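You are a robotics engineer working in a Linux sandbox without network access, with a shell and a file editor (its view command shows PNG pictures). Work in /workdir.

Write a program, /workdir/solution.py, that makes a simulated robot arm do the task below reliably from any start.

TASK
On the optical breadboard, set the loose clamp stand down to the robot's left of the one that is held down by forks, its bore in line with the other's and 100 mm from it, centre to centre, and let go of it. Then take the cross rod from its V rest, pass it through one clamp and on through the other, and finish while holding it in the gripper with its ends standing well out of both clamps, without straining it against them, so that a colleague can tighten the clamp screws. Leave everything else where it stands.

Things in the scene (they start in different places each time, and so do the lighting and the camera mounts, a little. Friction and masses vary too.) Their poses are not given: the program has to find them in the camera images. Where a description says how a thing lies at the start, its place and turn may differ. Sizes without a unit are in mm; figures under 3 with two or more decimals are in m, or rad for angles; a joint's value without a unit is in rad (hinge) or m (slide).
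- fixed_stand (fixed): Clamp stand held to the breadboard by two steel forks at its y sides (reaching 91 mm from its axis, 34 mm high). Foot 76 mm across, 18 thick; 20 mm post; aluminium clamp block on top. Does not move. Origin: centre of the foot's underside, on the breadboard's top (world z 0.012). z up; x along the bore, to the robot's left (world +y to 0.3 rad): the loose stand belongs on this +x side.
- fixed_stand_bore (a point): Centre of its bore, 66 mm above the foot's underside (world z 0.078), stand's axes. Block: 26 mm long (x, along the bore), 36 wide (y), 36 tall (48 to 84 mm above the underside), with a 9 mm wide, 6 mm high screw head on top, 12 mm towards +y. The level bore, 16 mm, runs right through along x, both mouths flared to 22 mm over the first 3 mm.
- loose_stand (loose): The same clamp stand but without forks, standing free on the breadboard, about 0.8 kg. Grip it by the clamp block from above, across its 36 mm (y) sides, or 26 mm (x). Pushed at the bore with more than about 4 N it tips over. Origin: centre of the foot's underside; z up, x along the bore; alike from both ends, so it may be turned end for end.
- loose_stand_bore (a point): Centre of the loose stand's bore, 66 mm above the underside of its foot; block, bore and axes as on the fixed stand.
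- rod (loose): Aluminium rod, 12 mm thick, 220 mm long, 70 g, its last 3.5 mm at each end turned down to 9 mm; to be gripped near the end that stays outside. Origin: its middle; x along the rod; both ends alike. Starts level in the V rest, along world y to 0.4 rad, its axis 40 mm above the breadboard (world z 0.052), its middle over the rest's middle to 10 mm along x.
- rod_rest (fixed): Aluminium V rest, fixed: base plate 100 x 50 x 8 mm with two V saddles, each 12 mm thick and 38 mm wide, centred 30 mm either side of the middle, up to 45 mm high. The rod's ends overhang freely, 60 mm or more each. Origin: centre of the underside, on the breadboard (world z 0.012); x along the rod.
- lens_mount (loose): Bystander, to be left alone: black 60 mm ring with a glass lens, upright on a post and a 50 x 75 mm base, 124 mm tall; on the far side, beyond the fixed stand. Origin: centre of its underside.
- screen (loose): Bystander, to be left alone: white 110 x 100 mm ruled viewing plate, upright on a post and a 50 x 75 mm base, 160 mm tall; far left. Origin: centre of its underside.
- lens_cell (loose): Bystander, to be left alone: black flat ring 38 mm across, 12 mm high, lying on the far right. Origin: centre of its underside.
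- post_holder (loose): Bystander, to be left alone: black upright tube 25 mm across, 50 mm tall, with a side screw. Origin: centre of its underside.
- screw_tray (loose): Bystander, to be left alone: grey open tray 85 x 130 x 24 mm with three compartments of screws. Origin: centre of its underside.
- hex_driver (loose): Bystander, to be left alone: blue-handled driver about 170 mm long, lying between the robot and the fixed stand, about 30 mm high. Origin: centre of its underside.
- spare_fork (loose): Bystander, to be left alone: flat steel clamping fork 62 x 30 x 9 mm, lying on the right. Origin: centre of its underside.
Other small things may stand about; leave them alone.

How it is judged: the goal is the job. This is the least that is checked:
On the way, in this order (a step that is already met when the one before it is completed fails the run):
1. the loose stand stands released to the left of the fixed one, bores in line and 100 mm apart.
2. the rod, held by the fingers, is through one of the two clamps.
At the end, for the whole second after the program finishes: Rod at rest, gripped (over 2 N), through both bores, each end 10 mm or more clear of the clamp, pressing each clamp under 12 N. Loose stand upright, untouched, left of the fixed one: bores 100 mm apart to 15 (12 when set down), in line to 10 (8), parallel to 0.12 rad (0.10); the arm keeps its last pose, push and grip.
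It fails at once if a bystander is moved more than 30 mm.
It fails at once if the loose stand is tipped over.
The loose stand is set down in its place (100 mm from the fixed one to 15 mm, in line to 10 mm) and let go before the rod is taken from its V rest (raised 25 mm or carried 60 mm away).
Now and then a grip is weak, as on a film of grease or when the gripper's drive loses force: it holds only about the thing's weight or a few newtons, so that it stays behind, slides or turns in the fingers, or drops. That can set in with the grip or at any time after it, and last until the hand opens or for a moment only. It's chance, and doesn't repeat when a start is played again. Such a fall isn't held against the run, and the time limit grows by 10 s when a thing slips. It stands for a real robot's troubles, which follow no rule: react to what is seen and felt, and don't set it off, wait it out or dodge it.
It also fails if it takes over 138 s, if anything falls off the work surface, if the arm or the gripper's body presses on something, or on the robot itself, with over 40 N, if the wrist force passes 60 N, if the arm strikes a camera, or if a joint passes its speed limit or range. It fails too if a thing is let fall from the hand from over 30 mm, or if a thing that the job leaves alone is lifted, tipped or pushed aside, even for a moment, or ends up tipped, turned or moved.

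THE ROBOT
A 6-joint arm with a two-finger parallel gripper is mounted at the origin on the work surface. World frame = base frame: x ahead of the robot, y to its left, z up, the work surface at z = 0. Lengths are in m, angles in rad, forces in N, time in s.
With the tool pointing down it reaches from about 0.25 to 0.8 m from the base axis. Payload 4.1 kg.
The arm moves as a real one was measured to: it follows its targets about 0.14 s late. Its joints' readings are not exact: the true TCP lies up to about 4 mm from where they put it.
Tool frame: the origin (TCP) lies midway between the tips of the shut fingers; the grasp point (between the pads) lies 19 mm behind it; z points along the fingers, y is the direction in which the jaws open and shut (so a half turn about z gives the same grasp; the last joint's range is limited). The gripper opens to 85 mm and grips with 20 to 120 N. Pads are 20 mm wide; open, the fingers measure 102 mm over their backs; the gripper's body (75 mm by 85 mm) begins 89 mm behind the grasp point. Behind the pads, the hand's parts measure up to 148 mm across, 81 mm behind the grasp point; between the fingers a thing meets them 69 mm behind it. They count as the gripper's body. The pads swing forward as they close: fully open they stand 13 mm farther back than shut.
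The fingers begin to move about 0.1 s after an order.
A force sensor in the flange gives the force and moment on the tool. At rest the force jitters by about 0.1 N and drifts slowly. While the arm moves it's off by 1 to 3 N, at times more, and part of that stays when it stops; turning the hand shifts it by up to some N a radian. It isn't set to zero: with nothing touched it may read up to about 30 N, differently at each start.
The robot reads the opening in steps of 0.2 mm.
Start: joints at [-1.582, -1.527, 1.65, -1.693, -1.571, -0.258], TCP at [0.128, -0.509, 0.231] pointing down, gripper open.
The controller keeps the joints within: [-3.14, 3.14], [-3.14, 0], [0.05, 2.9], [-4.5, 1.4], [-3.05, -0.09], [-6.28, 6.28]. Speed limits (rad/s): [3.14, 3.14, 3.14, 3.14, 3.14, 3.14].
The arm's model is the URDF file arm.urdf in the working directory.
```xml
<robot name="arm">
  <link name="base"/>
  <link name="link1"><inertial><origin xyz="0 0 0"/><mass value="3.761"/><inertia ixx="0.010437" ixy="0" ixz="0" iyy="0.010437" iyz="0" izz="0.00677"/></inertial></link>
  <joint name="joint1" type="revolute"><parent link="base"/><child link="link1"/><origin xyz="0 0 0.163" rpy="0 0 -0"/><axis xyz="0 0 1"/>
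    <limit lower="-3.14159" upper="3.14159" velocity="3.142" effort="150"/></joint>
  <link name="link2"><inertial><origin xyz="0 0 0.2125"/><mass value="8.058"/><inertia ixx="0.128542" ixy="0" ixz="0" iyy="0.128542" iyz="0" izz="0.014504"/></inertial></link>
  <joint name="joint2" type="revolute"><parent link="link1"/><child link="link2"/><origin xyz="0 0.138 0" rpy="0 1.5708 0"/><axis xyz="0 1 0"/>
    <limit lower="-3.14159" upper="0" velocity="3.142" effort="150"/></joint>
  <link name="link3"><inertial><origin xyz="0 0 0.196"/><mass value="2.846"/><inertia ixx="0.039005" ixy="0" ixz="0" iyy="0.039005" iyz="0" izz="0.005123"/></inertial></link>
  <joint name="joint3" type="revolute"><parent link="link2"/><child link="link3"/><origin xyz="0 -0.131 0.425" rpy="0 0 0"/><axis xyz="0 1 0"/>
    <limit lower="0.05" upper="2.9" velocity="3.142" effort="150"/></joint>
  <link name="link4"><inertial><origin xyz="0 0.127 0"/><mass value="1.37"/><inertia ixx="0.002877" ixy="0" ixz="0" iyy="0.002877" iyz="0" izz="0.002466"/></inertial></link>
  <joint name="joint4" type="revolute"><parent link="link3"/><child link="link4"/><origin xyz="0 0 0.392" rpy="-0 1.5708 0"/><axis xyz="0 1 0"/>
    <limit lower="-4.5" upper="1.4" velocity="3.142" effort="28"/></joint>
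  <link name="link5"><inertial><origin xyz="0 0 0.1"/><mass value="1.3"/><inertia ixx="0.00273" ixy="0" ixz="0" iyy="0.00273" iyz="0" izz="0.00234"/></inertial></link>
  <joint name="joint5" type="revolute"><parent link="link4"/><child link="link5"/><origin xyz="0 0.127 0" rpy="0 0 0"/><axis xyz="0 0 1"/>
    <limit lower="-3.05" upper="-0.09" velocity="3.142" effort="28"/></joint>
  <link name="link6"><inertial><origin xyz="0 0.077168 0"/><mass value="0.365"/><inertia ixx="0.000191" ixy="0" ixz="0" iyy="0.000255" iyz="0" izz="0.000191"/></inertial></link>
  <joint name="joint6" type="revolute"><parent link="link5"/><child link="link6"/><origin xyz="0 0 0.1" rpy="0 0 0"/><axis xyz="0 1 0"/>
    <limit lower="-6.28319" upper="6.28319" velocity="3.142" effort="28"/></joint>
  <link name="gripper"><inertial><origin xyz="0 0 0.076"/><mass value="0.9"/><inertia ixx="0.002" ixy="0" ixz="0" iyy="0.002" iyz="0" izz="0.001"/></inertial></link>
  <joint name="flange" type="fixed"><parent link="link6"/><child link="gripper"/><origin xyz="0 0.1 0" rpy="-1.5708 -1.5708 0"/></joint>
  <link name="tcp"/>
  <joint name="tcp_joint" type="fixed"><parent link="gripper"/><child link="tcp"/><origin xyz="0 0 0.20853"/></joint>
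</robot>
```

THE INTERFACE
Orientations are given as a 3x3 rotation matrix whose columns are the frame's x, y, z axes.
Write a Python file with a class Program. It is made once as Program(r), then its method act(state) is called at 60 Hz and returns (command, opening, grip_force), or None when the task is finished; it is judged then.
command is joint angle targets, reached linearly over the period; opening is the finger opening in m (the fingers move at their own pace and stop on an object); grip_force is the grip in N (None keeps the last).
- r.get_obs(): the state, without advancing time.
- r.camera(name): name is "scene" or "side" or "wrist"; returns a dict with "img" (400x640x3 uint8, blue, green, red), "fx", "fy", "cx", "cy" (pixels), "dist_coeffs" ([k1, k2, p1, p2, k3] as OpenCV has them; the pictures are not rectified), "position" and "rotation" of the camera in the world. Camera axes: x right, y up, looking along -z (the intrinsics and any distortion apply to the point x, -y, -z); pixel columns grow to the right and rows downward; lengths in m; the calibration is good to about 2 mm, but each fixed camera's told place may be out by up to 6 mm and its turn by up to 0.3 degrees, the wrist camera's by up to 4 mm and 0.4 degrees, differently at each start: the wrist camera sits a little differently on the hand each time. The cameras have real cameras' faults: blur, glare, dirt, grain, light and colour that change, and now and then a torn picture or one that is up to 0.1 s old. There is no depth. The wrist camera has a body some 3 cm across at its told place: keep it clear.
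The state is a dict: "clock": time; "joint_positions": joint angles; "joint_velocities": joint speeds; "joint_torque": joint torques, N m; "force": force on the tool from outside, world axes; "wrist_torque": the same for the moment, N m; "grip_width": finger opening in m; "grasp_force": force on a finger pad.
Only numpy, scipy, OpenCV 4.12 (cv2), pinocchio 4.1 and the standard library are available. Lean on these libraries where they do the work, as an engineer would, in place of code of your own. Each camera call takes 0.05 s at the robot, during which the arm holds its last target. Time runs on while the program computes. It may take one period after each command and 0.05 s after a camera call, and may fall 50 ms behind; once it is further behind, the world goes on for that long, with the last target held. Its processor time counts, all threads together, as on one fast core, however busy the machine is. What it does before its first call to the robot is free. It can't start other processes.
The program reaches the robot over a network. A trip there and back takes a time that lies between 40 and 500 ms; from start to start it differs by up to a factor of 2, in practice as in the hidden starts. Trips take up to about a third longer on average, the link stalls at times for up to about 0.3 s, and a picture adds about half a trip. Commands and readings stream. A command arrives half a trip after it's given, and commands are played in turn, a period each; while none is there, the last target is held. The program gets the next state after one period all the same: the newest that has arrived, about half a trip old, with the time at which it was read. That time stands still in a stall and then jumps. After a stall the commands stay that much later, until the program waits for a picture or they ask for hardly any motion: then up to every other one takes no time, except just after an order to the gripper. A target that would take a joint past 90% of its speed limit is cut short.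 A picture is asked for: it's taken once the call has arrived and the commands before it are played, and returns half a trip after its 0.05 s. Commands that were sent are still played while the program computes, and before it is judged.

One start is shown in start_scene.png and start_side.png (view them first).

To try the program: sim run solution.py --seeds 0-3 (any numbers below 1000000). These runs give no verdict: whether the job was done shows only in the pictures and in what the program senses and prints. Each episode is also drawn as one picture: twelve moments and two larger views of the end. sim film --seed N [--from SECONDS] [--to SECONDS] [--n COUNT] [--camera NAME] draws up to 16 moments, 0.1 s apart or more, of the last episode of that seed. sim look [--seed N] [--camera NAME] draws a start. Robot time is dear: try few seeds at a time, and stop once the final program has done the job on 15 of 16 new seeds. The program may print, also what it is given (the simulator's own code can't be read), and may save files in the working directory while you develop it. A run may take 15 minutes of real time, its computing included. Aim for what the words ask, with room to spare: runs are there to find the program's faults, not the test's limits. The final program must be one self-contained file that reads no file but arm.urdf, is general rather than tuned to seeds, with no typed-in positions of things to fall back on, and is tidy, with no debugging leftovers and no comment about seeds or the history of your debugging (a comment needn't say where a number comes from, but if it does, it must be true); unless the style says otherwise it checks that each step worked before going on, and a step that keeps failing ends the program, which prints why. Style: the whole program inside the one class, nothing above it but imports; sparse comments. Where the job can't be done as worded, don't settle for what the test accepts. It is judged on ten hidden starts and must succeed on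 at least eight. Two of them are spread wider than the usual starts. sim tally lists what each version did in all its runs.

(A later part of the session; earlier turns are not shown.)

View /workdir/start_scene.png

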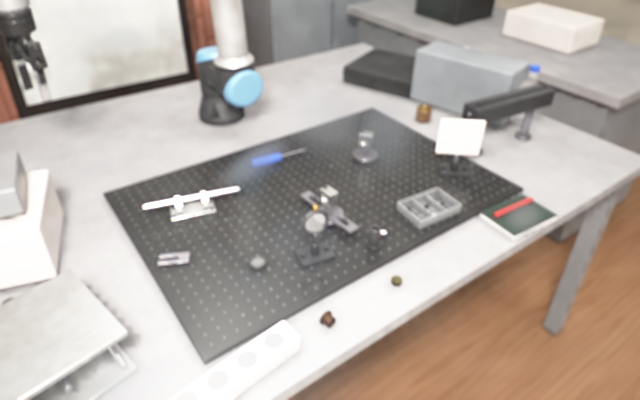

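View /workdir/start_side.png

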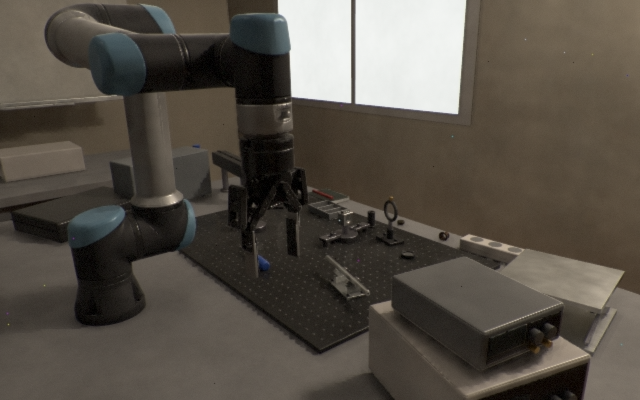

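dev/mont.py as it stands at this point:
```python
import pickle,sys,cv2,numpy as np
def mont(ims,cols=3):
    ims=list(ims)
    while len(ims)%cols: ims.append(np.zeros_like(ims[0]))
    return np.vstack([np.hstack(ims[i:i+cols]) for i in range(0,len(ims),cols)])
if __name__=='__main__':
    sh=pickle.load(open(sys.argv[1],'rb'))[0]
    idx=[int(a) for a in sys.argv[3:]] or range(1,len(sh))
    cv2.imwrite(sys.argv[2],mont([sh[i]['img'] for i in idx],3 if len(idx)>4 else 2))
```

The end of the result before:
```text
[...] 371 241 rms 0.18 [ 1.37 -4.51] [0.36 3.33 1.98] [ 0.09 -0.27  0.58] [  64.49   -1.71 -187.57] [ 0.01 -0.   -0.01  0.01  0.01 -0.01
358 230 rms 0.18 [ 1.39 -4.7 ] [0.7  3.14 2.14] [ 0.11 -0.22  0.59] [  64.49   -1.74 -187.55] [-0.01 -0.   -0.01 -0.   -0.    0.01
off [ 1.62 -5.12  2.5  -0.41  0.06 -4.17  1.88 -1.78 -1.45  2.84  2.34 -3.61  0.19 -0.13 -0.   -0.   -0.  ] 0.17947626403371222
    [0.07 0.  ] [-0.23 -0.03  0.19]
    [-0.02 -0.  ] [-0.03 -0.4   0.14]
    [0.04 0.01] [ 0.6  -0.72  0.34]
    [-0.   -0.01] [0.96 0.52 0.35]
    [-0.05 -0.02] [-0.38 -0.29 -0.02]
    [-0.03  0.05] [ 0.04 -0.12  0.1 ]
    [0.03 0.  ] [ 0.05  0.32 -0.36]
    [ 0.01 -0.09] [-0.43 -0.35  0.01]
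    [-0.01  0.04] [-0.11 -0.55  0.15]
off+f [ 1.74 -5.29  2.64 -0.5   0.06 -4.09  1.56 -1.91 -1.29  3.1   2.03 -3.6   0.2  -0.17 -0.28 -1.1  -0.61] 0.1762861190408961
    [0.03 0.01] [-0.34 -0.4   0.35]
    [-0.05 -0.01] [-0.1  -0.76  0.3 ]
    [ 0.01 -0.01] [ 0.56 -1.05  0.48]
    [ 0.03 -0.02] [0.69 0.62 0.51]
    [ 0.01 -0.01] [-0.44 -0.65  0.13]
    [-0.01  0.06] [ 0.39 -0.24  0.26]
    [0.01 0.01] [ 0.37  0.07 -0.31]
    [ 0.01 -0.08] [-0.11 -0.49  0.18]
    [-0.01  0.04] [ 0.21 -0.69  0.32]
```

```bash
cd /workdir; for s in 4 5 6 7 8 9 10 11 12 13 14 15; do sim look --seed $s; done >/dev/null; python3 - <<'E'
import cv2,numpy as np,pickle,sys,glob
sys.path.insert(0,'dev');from mont import mont
cv2.imwrite('/tmp/l.png',mont([cv2.imread('pics/look_%d.png'%i)[60:380,:600] for i in range(5,17)]))
sh=pickle.load(open(sorted(glob.glob('data/a_*'))[2],'rb'))[0]
def ray(c,u):
    K=np.array([[c['fx'],0,c['cx']],[0,c['fy'],c['cy']],[0,0,1]]);x=cv2.undistortPoints(np.array([[u]],float),K,c['dist_coeffs'])[0,0];return c['position'],c['rotation']@[x[0],-x[1],-1]
def tri(*rs):
    A=sum(np.eye(3)-np.outer(d,d)/(d@d) for p,d in rs);b=sum((np.eye(3)-np.outer(d,d)/(d@d))@p for p,d in rs);return np.linalg.solve(A,b).round(3)
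side=dict(fx=493.2,fy=493.2,cx=314.9,cy=219.2,dist_coeffs=np.zeros(5),position=np.array([-0.2196,-1.0957,0.5706]),rotation=np.array([[0.8021,0.2255,-0.553],[-0.5967,0.2635,-0.758],[-0.0252,0.9379,0.3459]]))
print(tri(ray(sh[0],(48,173)),ray(side,(368,306))),tri(ray(sh[0],(20,155)),ray(side,(391,272))))
for u in[(551,278),(603,139)]:
  p,d=ray(sh[1],u);print([(p+d*(z-p[2])/d[2]).round(3) for z in(0,.1,.15)])
cv2.imwrite('/tmp/z.png',mont([cv2.resize(sh[5]['img'][10:230,220:440],None,fx=4,fy=4,interpolation=cv2.INTER_CUBIC),cv2.resize(sh[7]['img'][100:320,270:490],None,fx=4,fy=4,interpolation=cv2.INTER_CUBIC)],2))
E
```

View /tmp/l.png

View /tmp/z.png

```text
[ 0.294 -0.544  0.129] [ 0.315 -0.58   0.199]
[array([ 0.281, -0.553,  0.   ]), array([ 0.316, -0.485,  0.1  ]), array([ 0.334, -0.451,  0.15 ])]
[array([ 0.49 , -0.611,  0.   ]), array([ 0.485, -0.532,  0.1  ]), array([ 0.483, -0.493,  0.15 ])]
```

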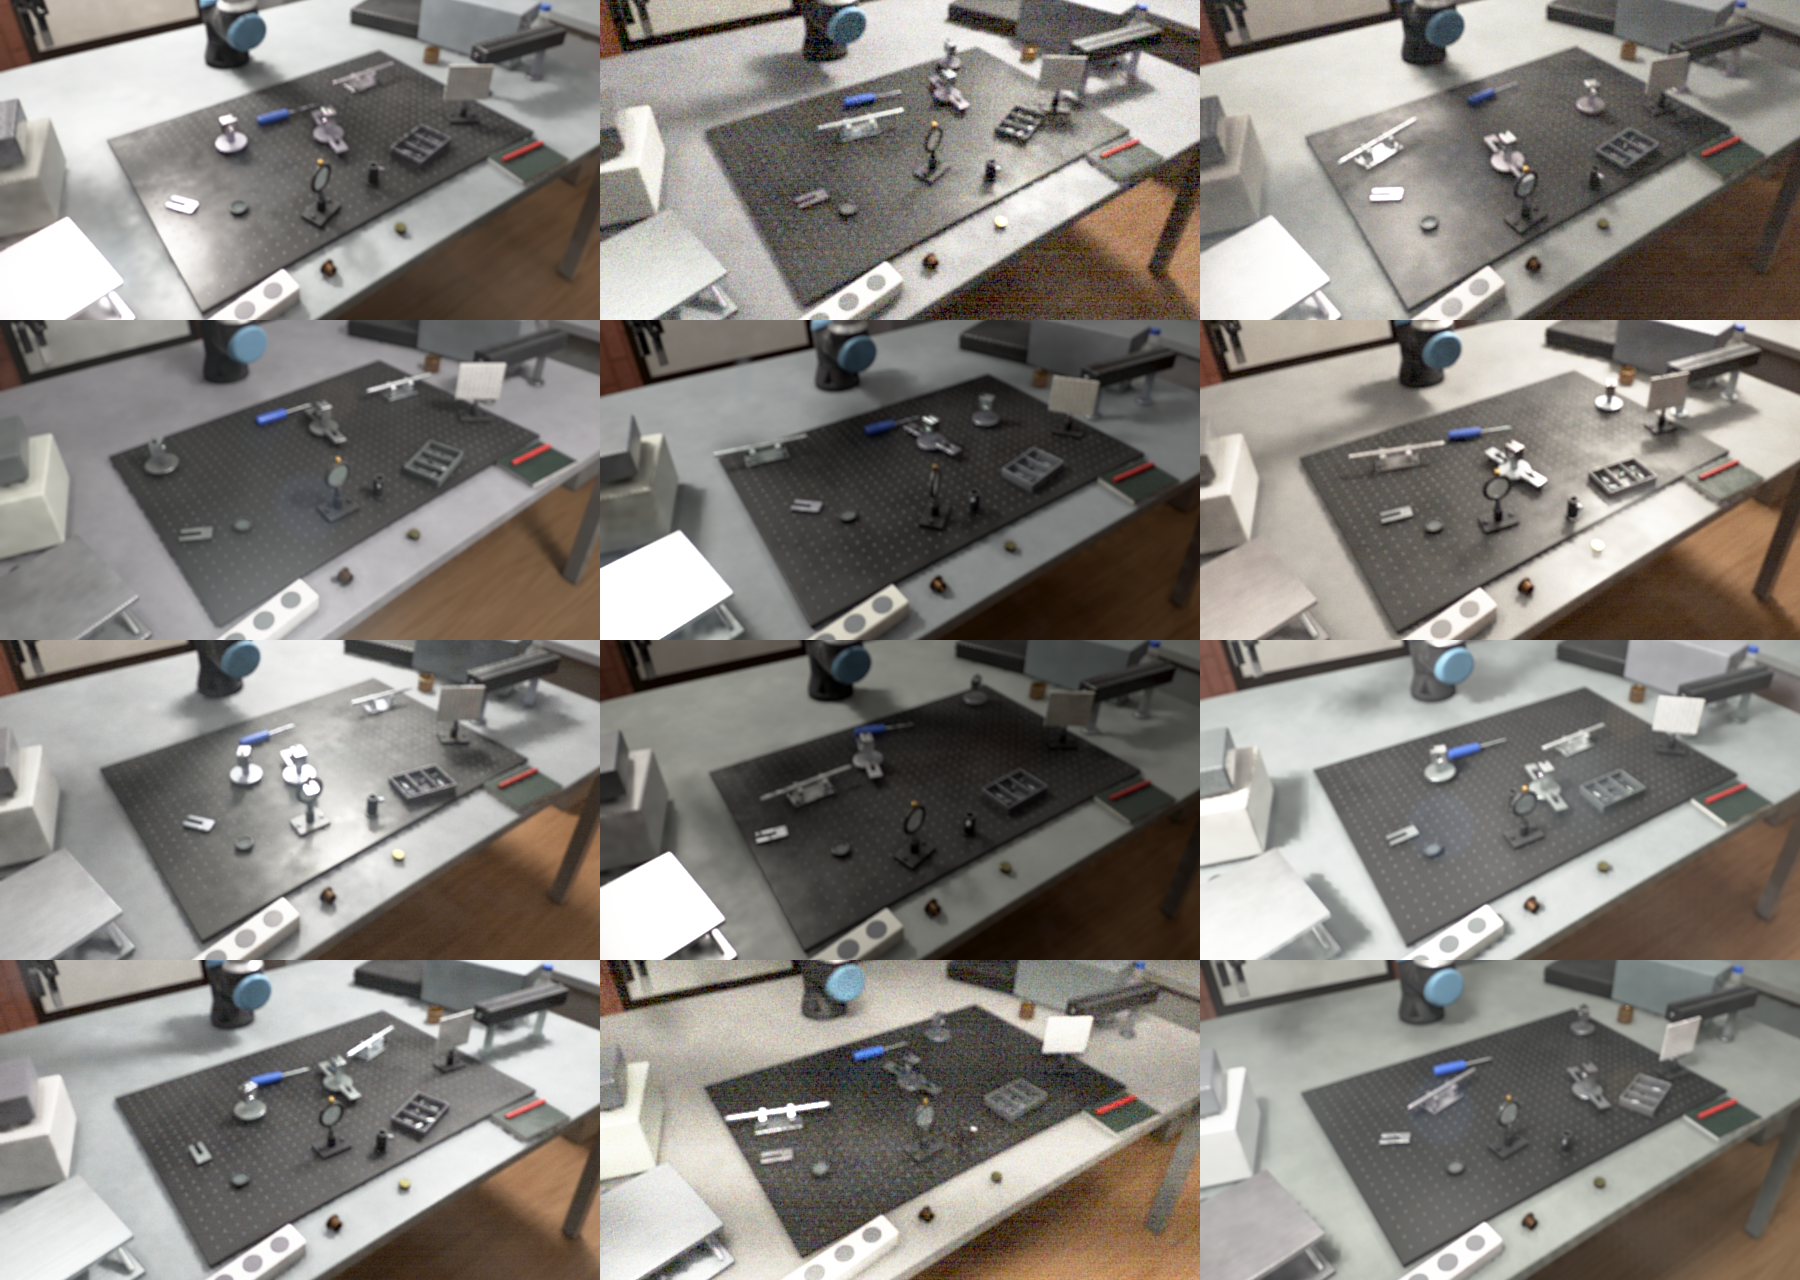

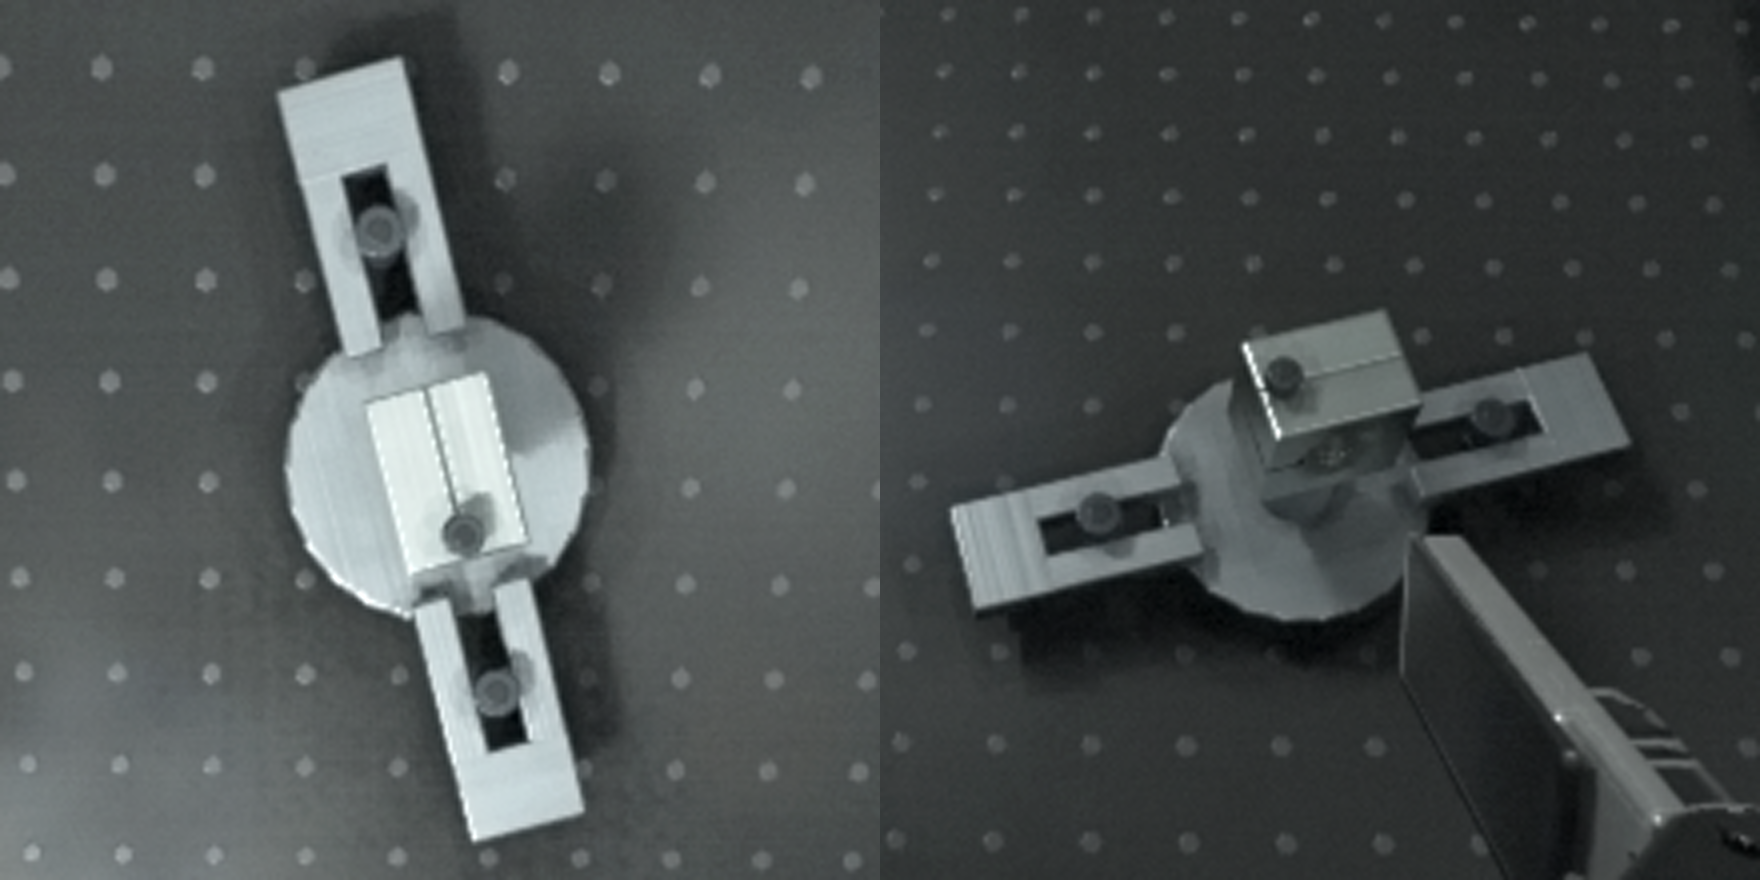

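```bash
cd /workdir; cat > solution.py <<'E'
from types import SimpleNamespace

import cv2
import numpy as np
import pinocchio as pin
from scipy.optimize import least_squares


class Program:
    """Lines the loose clamp stand up with the fixed one and threads the rod through both.

    All places are in the frame of the breadboard's hole grid, against which every wrist picture
    refines the joint offsets and the camera mount. A hand pose is (x, y, z, heading, tilt) of the
    point between the pads that holds the rod; a stand's pose is (x, y, heading of the bore).
    """

    class Failed(Exception):
        pass

    RATE = 60
    BOARD, HOLE_PITCH = 0.012, 0.025
    FOOT_TOP, FORK_TOP, BORE, BLOCK_TOP, REST_AXIS = 0.030, 0.038, 0.078, 0.096, 0.052
    SPACING, ROD_LENGTH, ROD_RADIUS = 0.100, 0.220, 0.006
    PINCH = 0.013
    LEAN = np.pi / 4
    HAND_OUTLINE = [(0, 318), (120, 296), (160, 270), (228, 222), (250, 222), (250, 345), (390, 345),
                    (390, 222), (415, 222), (485, 270), (520, 296), (640, 318), (640, 400), (0, 400)]

    def __init__(self, r):
        cv2.setNumThreads(1)
        self.robot = r
        self.model = pin.buildModelFromUrdf("arm.urdf")
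        self.data = self.model.createData()
        self.tcp = self.model.getFrameId("tcp")
        self.calibration = np.zeros(14)
        self.mount = self.lattice = None
        self.views = []
        self.state = r.get_obs()
        self.q = np.array(self.state["joint_positions"])
        self.opening, self.grip = 0.085, 40.0
        self.steps = self.job()

    def act(self, state):
        self.state = state
        try:
            next(self.steps)
        except StopIteration:
            return None
        except self.Failed as reason:
            print("Stopped:", reason)
            return None
        return self.q, self.opening, self.grip

    # Kinematics

    def nominal(self, q):
        pin.framesForwardKinematics(self.model, self.data, q)
        return self.data.oMf[self.tcp].copy()

    def tool(self, q, calibration=None):
        c = self.calibration if calibration is None else calibration
        frame = self.nominal(q + c[:6])
        frame.translation[:2] += c[12:]
        return frame

    def eye(self, q, calibration=None):
        c = self.calibration if calibration is None else calibration
        return self.tool(q, c) * self.mount * pin.exp6(c[6:12])

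    def frame(self, pose):
        turn = pin.rpy.rpyToMatrix(np.pi, -pose[4], pose[3])
        return pin.SE3(turn, pose[:3] + self.PINCH * turn[:, 2])

    def pose(self, q=None):
        q = self.q if q is None else q
        frame = self.tool(q)
        _, pitch, heading = pin.rpy.matrixToRpy(frame.rotation)
        heading = self.nearest(heading, q[0] - q[5], 2 * np.pi)
        return np.r_[frame.translation - self.PINCH * frame.rotation[:, 2], heading, -pitch]

    def solve(self, pose, q):
        goal = self.frame(pose)
        for _ in range(20):
            error = pin.log6(self.tool(q).actInv(goal)).vector
            if np.linalg.norm(error) < 1e-6:
                return q
            jacobian = pin.computeFrameJacobian(self.model, self.data, q + self.calibration[:6], self.tcp)
            q = q + np.linalg.solve(jacobian, error)
        raise self.Failed(f"the arm cannot reach {np.round(pose, 3)}")

    @staticmethod
    def nearest(angle, reference, period):
        return reference + (angle - reference + period / 2) % period - period / 2

    @staticmethod
    def along(heading):
        return np.array([np.cos(heading), np.sin(heading)])

    # Motion

    def wait(self, seconds):
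        for _ in range(int(seconds * self.RATE)):
            yield

    def move(self, *poses, speed=0.35, turn=1.3, stop=None):
        """Runs through the poses with rounded corners; returns True if stop() cut it short."""
        knots = np.array([self.pose(), *poses], float)
        legs = np.diff(knots, axis=0)
        spans = np.maximum(np.linalg.norm(legs[:, :3], axis=1) / speed, np.abs(legs[:, 3:]).max(axis=1) / turn)
        times = np.r_[0, np.cumsum(spans + 1e-3)] * self.RATE
        window = np.hanning(int(np.clip(12 + 70 * speed, 14, 34)))
        ticks = np.arange(-len(window), times[-1] + len(window))
        path = [np.convolve(np.interp(ticks, times, k), window / window.sum(), "valid") for k in knots.T]
        for pose in np.transpose(path):
            self.q = self.solve(pose, self.q)
            yield
            if stop and stop():
                return True
        return False

    # Pictures and calibration

    def unpack(self, shot, q):
        grey = cv2.cvtColor(shot["img"], cv2.COLOR_BGR2GRAY).astype(np.float32)
        matrix = np.array([[shot["fx"], 0, shot["cx"]], [0, shot["fy"], shot["cy"]], [0, 0, 1]])
        told = pin.SE3(np.array(shot["rotation"]) * [1, -1, -1], np.array(shot["position"]))
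        if self.mount is None:
            self.mount = self.nominal(q).actInv(told)
        clear = np.ones(grey.shape, np.float32)
        if self.opening > 0.08:
            cv2.fillPoly(clear, [np.array(self.HAND_OUTLINE)], 0)
        return SimpleNamespace(img=shot["img"], grey=grey, matrix=matrix, lens=np.array(shot["dist_coeffs"]), q=q,
                               clear=clear, eye=self.eye(q), slopes={},
                               lag=np.linalg.norm((self.nominal(q) * self.mount).translation - told.translation))

    @staticmethod
    def project(view, points):
        local = (points - view.eye.translation).astype(np.float32) @ view.eye.rotation.astype(np.float32)
        depth = np.maximum(local[..., 2], 1e-3)
        x, y = local[..., 0] / depth, local[..., 1] / depth
        r2 = np.minimum(x * x + y * y, 1.5)
        k1, k2, p1, p2, k3 = view.lens.astype(np.float32)
        gain = 1 + r2 * (k1 + r2 * (k2 + r2 * k3))
        fx, _, cx, _, fy, cy = view.matrix[:2].astype(np.float32).ravel()
        return (fx * (x * gain + 2 * p1 * x * y + p2 * (r2 + 2 * x * x)) + cx,
                fy * (y * gain + 2 * p2 * x * y + p1 * (r2 + 2 * y * y)) + cy)

    @staticmethod
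    def rays(view, pixels):
        flat = cv2.undistortPoints(np.array(pixels, float).reshape(-1, 1, 2), view.matrix, view.lens)[:, 0]
        return np.c_[flat, np.ones(len(flat))]

    @staticmethod
    def on_plane(eye, rays, height):
        rays = rays @ eye.rotation.T
        return eye.translation + rays * (height - eye.translation[2]) / rays[:, 2:]

    def spots(self, view):
        size = max(1.0, 0.72 / view.eye.translation[2])
        blob = cv2.GaussianBlur(view.grey, (0, 0), size) - cv2.GaussianBlur(view.grey, (0, 0), 2 * size)
        peaks = (blob == cv2.dilate(blob, np.ones((9, 9)))) & (blob > 1) & (view.clear > 0)
        y, x = np.array(np.nonzero(peaks[4:-4, 4:-4])) + 4
        dx, dy = (blob[y, x + 1] - blob[y, x - 1]) / 2, (blob[y + 1, x] - blob[y - 1, x]) / 2
        xx, yy = blob[y, x + 1] + blob[y, x - 1] - 2 * blob[y, x], blob[y + 1, x] + blob[y - 1, x] - 2 * blob[y, x]
        xy = (blob[y + 1, x + 1] + blob[y - 1, x - 1] - blob[y + 1, x - 1] - blob[y - 1, x + 1]) / 4
        keep = xx * yy - xy ** 2 > 0.19 * (xx + yy) ** 2
        return np.c_[x[keep] - dx[keep] / xx[keep], y[keep] - dy[keep] / yy[keep]]

    def register(self, view):
        """Finds the camera's pose from the hole grid and recalibrates; False if the grid is not seen."""
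        pixels = self.spots(view)
        if len(pixels) < 40:
            return False
        rays, eye, pitch = self.rays(view, pixels), view.eye.copy(), self.HOLE_PITCH
        places = self.on_plane(eye, rays, self.BOARD)
        phase = np.angle(np.exp(2j * np.pi * places[:, :2] / pitch).sum(axis=0)) * pitch / (2 * np.pi)
        lattice = self.lattice if self.views else phase
        eye.translation[:2] -= self.nearest(phase - lattice, 0, pitch)
        for tolerance in (0.005, 0.003, 0.0015, 0.001, 0.001):
            places = self.on_plane(eye, rays, self.BOARD)
            holes = np.c_[self.nearest(lattice, places[:, :2], pitch), places[:, 2]]
            keep = np.linalg.norm(holes - places, axis=1) < tolerance
            if keep.sum() < 30:
                return False
            back = eye.inverse()
            seen, jacobian = cv2.projectPoints(holes[keep] @ back.rotation.T + back.translation, np.zeros(3),
                                               np.zeros(3), view.matrix, view.lens)
            misfit = pixels[keep] - seen[:, 0]
            weight = np.repeat((1 + (misfit ** 2).sum(axis=1) / (500 * tolerance) ** 2) ** -0.5, 2)
            jacobian = -jacobian[:, [3, 4, 5, 0, 1, 2]] * weight[:, None]
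            eye = eye * pin.exp6(np.linalg.lstsq(jacobian, misfit.ravel() * weight, rcond=None)[0])
        spread = 0.5 ** 2 * np.linalg.inv(jacobian.T @ jacobian) + np.diag([5e-5] * 3 + [1e-4] * 3) ** 2
        view.measured, view.weight, view.holes = eye, np.linalg.cholesky(np.linalg.inv(spread)).T, holes[keep]
        view.stat = (len(pixels), keep.sum(), misfit.std())
        self.lattice = lattice
        self.views.append(view)

        def misfits(c):
            terms = [v.weight @ pin.log6(v.measured.actInv(self.eye(v.q, c))).vector for v in self.views]
            return np.concatenate([*terms, c / 0.004])

        self.calibration = least_squares(misfits, self.calibration, x_scale=1e-3, loss="soft_l1", f_scale=2,
                                         max_nfev=8).x
        for v in self.views:
            v.eye = self.eye(v.q)
        return True

    def snap(self):
        yield from self.wait(0.3)
        for _ in range(3):
            view = self.unpack(self.robot.camera("wrist"), self.q)
            yield
            if view.lag < 5e-4:
                return view
        raise self.Failed("the arm does not come to rest")

    def look(self, *poses):
        if poses:
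            yield from self.move(*poses)
        for _ in range(3):
            view = yield from self.snap()
            if self.register(view):
                return view
        raise self.Failed("the breadboard's holes cannot be seen")

    # Finding things by their edges

    @staticmethod
    def segments(*ends, count=10):
        """Points on straight edges, and the edges' directions."""
        a, b = np.array(ends, float).transpose(1, 0, 2)
        share = np.linspace(0.08, 0.92, count)[:, None, None]
        direction = (b - a) / np.linalg.norm(b - a, axis=1, keepdims=True)
        return np.hstack([(a + share * (b - a)).reshape(-1, 3), np.tile(direction, (count, 1))])

    def rectangle(self, x, y, z, count=10):
        corners = [(x, y, z), (-x, y, z), (-x, -y, z), (x, -y, z)]
        return self.segments(*zip(corners, corners[1:] + corners[:1]), count=count)

    def foot_edges(self):
        a = np.linspace(0, 2 * np.pi, 60, endpoint=False)
        return np.c_[0.038 * np.cos(a), 0.038 * np.sin(a), 0 * a + self.FOOT_TOP, -np.sin(a), np.cos(a), 0 * a]

    def block_edges(self):
        return self.rectangle(0.013, 0.018, self.BLOCK_TOP, 12)

    def fork_edges(self):
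        z = self.FORK_TOP
        sides = [((x, 0.04 * s, z), (x, 0.091 * s, z)) for x in (-0.015, 0.015) for s in (-1, 1)]
        ends = [((-0.015, y, z), (0.015, y, z)) for y in (-0.091, 0.091)]
        return np.vstack([self.segments(*sides, count=12), self.segments(*ends, count=8)])

    def rod_edges(self, height):
        x, r = self.ROD_LENGTH / 2, self.ROD_RADIUS
        return np.vstack([self.segments(*[((-x * 1.15, y, height), (x * 1.15, y, height)) for y in (-r, r)], count=45),
                          self.segments(*[((e, -0.004, height), (e, 0.004, height)) for e in (-x, x)], count=6)])

    @staticmethod
    def slope_field(grey, blur):
        """The brightness gradient, scaled by its size round about so that faint edges count too."""
        smooth = cv2.GaussianBlur(grey, (0, 0), blur)
        slope = np.dstack([cv2.Sobel(smooth, -1, 1, 0), cv2.Sobel(smooth, -1, 0, 1)]) / 8
        level = cv2.GaussianBlur(np.hypot(slope[..., 0], slope[..., 1]), (0, 0), 2.5 * blur)
        return slope / (level + 2 / blur)[..., None]

    def evidence(self, view, points, directions, blur):
        """How clearly the picture shows an edge at each point, along the given direction."""
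        if blur not in view.slopes:
            view.slopes[blur] = self.slope_field(view.grey, blur) * view.clear[..., None]
        u, v = self.project(view, points)
        du, dv = np.subtract(self.project(view, points + 1e-3 * directions), (u, v))
        gx, gy = cv2.remap(view.slopes[blur], u, v, cv2.INTER_CUBIC).transpose(2, 0, 1)
        return (np.abs(gx * dv - gy * du) - np.abs(gx * du + gy * dv)) / (np.hypot(du, dv) + 1e-9)

    def match(self, views, edges, poses, blur=0.8):
        """Mean edge evidence for each pose (x, y, heading)."""
        poses = np.atleast_2d(poses)
        c, s = np.cos(poses[:, 2:3]), np.sin(poses[:, 2:3])
        points, directions = (np.dstack([c * x - s * y, s * x + c * y, 0 * c + z])
                              for x, y, z in (edges.T[:3], edges.T[3:]))
        points[..., :2] += poses[:, None, :2]
        return np.mean([self.evidence(v, points, directions, blur).mean(axis=1) for v in views], axis=0)

    @staticmethod
    def climb(score, start, reach, levels=4):
        """Coarse-to-fine grid search for the highest score(candidates, blur)."""
        best, reach = np.array(start, float), np.array(reach, float)
        for level in range(levels):
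            steps = np.linspace(-1, 1, 5 if level else 9)
            grid = np.meshgrid(*[steps * r if r else [0] for r in reach])
            candidates = best + np.stack(grid, axis=-1).reshape(-1, len(best))
            scores = score(candidates, 0.8 if level else 1.4)
            best, reach = candidates[np.argmax(scores)], reach / (2.5 if level else 3.5)
        return best, scores.max()

    def fit(self, views, edges, start, reach):
        return self.climb(lambda poses, blur: self.match(views, edges, poses, blur), start, reach, 5)

    def scan(self, views, edges, headings):
        """Seeks a flat outline all over the board; returns each place's best score and pose."""
        cell, holes = 0.002, np.vstack([v.holes for v in self.views])
        low, high = np.percentile(holes[:, :2], [0.3, 99.7], axis=0) + [[-0.06], [0.06]]
        x, y = np.meshgrid(*[np.arange(a, b, cell) for a, b in zip(low, high)])
        field, seen = 0, 0
        for view in views:
            pixels = self.project(view, np.dstack([x, y, 0 * x + edges[0, 2]]))
            clear = cv2.erode(cv2.remap(view.clear, *pixels, cv2.INTER_NEAREST), np.ones((5, 5)))
            slope = self.slope_field(cv2.remap(view.grey, *pixels, cv2.INTER_LINEAR), 0.8) @ [1, 1j]
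            field, seen = field + clear * slope ** 2 / (np.abs(slope) + 1e-6), seen + clear
        field = (field / (seen + 0.3)).astype(np.complex64)
        half = int(np.hypot(edges[:, 0], edges[:, 1]).max() / cell) + 2
        scores = []
        for heading in headings:
            at = (edges[:, :2] @ [1, 1j]) * np.exp(1j * heading) / cell + half * (1 + 1j)
            kernel = np.zeros((2 * half + 1, 2 * half + 1), np.complex64)
            np.add.at(kernel, (np.rint(at.imag).astype(int), np.rint(at.real).astype(int)),
                      -((edges[:, 3:5] @ [1, 1j]) * np.exp(1j * heading)) ** 2 / len(edges))
            scores.append(sum(cv2.filter2D(part(field), -1, part(kernel), borderType=cv2.BORDER_CONSTANT)
                              for part in (np.real, np.imag)))
        return np.max(scores, axis=0).ravel(), np.c_[x.ravel(), y.ravel(), np.take(headings, np.argmax(scores, axis=0)).ravel()]

    def find_feet(self, views):
        scores, poses = self.scan(views, self.foot_edges(), [0])
        feet = []
        for _ in range(3):
            feet.append(poses[np.argmax(scores)])
            print('foot', feet[-1], scores.max())
            scores[np.linalg.norm(poses - feet[-1], axis=1) < 0.07] = -1
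        return feet[:2]

    def best_heading(self, views, edges, place):
        poses = np.array([(*place[:2], a) for a in np.arange(0, np.pi, 0.025)])
        scores = self.match(views, edges, poses, 1.4)
        return poses[np.argmax(scores)], scores.max()

    def job(self):
        yield
E
cat > dev/off.py <<'E'
import sys,pickle,glob,time,numpy as np,cv2
sys.path[:0]=['.','dev']
from solution import Program
from mont import mont
np.set_printoptions(precision=4,suppress=True,linewidth=160)
class R:
    def get_obs(s): return {'joint_positions':np.zeros(6)}
def draw(p,v,edges,pose,half=90,k=4,ctr=None):
    c,s=np.cos(pose[2]),np.sin(pose[2]);P=edges[:,:3]@np.array([[c,s,0],[-s,c,0],[0,0,1]])+[*pose[:2],0]
    return drawp(p,v,P,half,k,ctr)
def drawp(p,v,P,half=90,k=4,ctr=None):
    u,w=p.project(v,P);cx,cy=(int(u.mean()),int(w.mean())) if ctr is None else ctr
    im=cv2.warpAffine(v.img,np.array([[k,0,-k*(cx-half)],[0,k,-k*(cy-half)]],float),(2*half*k,2*half*k),flags=cv2.INTER_CUBIC)
    for a,b in zip(u.ravel(),w.ravel()): cv2.circle(im,(int(round(k*(a-cx+half))),int(round(k*(b-cy+half)))),1,(0,0,255),-1)
    return im
if __name__=='__main__':
  out=[]
  for fn in sorted(glob.glob('data/a_*')):
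    sh=pickle.load(open(fn,'rb'))[0][1:-1];p=Program(R());V=[]
    for c in sh:
        t=time.process_time();v=p.unpack(c,c['q']);ok=p.register(v);V.append(v);print(ok,v.stat,'%.3f'%(time.process_time()-t),end='; ')
    print('\n',p.calibration*1e3,p.pose(sh[-2]['q']))
    t=time.process_time();feet=p.find_feet(V[:3])
    fk=[p.best_heading(V[:3],p.fork_edges(),f) for f in feet];print(fk,time.process_time()-t)
    i=int(fk[1][1]>fk[0][1])
    sc,ps=p.scan(V[:3],p.rod_edges(.052),np.pi/2+np.arange(-.6,.6,.03));rod=ps[sc.argmax()];print(rod,sc.max(),sc[np.linalg.norm(ps[:,:2]-rod[:2],axis=1)>.13].max(),time.process_time()-t)
    E=np.vstack([p.foot_edges(),p.block_edges(),p.fork_edges()]);fx,s=p.fit(V,E,fk[i][0],[.004,.004,.05]);print(fx,s,time.process_time()-t)
    for e in(p.foot_edges(),p.block_edges()):print('  ',(p.fit(V,e,fx,[.002,.002,.05])[0]-fx)*1e3)
    def fe(z,w,l):
        return np.vstack([p.segments(*[((x, 0.04 * s, z), (x, l * s, z)) for x in (-w, w) for s in (-1, 1)]),p.segments(*[((-w, y, z), (w, y, z)) for y in (-l,l)])])
    print('fork',p.climb(lambda C,b:np.array([p.match(V,fe(*c),fx,b)[0] for c in C]),[.038,.014,.091],[.008,.004,.003],3))
    out+=[draw(p,V[4],E,fx,110,3),draw(p,V[6],E,fx,110,3)]
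    rod,s=p.fit(V[:4],p.rod_edges(.052),rod,[.004,.008,.03]);print(rod,s);out.append(draw(p,V[3],p.rod_edges(.052),rod,110,3))
  cv2.imwrite('/tmp/z.png',mont(out,3))
E
python3 dev/off.py
```

View /tmp/z.png

```text
True (427, np.int64(308), np.float64(0.16003106864756333)) 0.032; True (517, np.int64(412), np.float64(0.1485890288298272)) 0.022; True (531, np.int64(321), np.float64(0.1286294223613905)) 0.026; True (267, np.int64(165), np.float64(0.19243183678633405)) 0.027; True (308, np.int64(264), np.float64(0.17205142027092765)) 0.027; True (331, np.int64(214), np.float64(0.1919866707931122)) 0.024; True (390, np.int64(246), np.float64(0.20198055549602043)) 0.026; True (304, np.int64(193), np.float64(0.20072191343256002)) 0.025; 
 [ 2.2259 -5.0297  2.2391 -0.2372 -0.2769 -5.1789 -1.1654 -0.535   0.0873  2.4366  3.8865 -4.0209 -0.7884 -0.0905] [ 0.4987 -0.1067  0.2113  1.5808  0.6977]
foot [ 0.4037 -0.2227  0.    ] 1.2910575
foot [ 0.4637 -0.0947  0.    ] 0.75257444
foot [0.5717 0.4193 0.    ] 0.34636864
[(array([ 0.4037, -0.2227,  2.95  ]), np.float32(0.06391411)), (array([ 0.4637, -0.0947,  1.625 ]), np.float32(1.6499821))] 0.2078637649999997
[0.4297 0.2653 1.5708] 0.7463895 0.56711775 1.398705345
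[ 0.4626 -0.0954  1.6209] 0.89494115 1.7154905579999997
   [  0.0686  -0.0091 -57.9571]
   [-0.2417  0.1143 -1.9429]
fork (array([0.0385, 0.0148, 0.0917]), np.float32(1.1442122))
[0.4284 0.2643 1.5811] 0.60718596
True (452, np.int64(295), np.float64(0.13540592414232652)) 0.017; True (539, np.int64(390), np.float64(0.15184166423674456)) 0.016; True (498, np.int64(332), np.float64(0.1288138688595264)) 0.021; True (276, np.int64(193), np.float64(0.20376830523938397)) 0.023; True (322, np.int64(250), np.float64(0.20079568284740876)) 0.025; True (313, np.int64(224), np.float64(0.15864620944895086)) 0.023; True (394, np.int64(223), np.float64(0.18747042013846096)) 0.024; True (306, np.int64(221), np.float64(0.1400043184375847)) 0.025; 
 [ 1.8922 -5.055   2.6764 -0.5721 -0.175  -6.5631 -0.9675 -3.0553 -2.9314  0.8916 -1.3728 -7.4404 -3.2814 -3.619 ] [ 0.4961 -0.1103  0.2112  1.5822  0.6978]
foot [ 0.3429 -0.3183  0.    ] 1.0562352
foot [0.5269 0.0217 0.    ] 0.70546615
foot [0.2969 0.3897 0.    ] 0.26140586
[(array([ 0.3429, -0.3183,  0.375 ]), np.float32(0.019951098)), (array([0.5269, 0.0217, 1.325 ]), np.float32(1.8505449))] 0.18287460300000014
[0.2629 0.1797 1.5708] 0.67361075 0.63474524 1.2211190749999998
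[0.5269 0.0217 1.3255] 0.9266132 1.553860082
   [ 0.0091 -0.2949 35.2429]
   [-0.2326  0.1777  2.3429]
fork (array([0.0385, 0.015 , 0.0917]), np.float32(1.3649647))
[0.2635 0.1838 1.5732] 0.501078
True (549, np.int64(360), np.float64(0.1427307940447696)) 0.016; True (610, np.int64(460), np.float64(0.13075805297055026)) 0.018; True (512, np.int64(355), np.float64(0.11975316095032139)) 0.021; True (315, np.int64(221), np.float64(0.12713673262894493)) 0.019; True (371, np.int64(270), np.float64(0.17268418893997065)) 0.022; True (386, np.int64(243), np.float64(0.12242905403005207)) 0.021; True (430, np.int64(336), np.float64(0.16741055791353587)) 0.027; True (416, np.int64(213), np.float64(0.16963411743570717)) 0.024; 
 [ 1.442  -5.0891  2.2346 -0.1769  0.1309 -4.3425  1.8726 -1.8436 -1.3949  2.8267  2.2244 -3.9651 -2.4061  1.4639] [ 0.497  -0.1055  0.2114  1.5789  0.6979]
foot [ 0.5255 -0.2295  0.    ] 1.2571679
foot [ 0.5555 -0.0075  0.    ] 0.7111659
foot [0.4935 0.4045 0.    ] 0.29636526
[(array([ 0.5255, -0.2295,  0.85  ]), np.float32(0.06501687)), (array([ 0.5555, -0.0075,  1.85  ]), np.float32(1.6676866))] 0.15312834499999894
[0.4615 0.3465 1.6008] 0.65818936 0.5653182 1.2295045560000002
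[ 0.5566 -0.0073  1.8386] 0.9305422 1.5725083869999992
   [ 0.0686  0.1509 35.7   ]
   [-0.096  -0.0914 -8.7429]
fork (array([0.0385, 0.0148, 0.092 ]), np.float32(1.3312576))
[0.4632 0.3462 1.6018] 0.46591413
```

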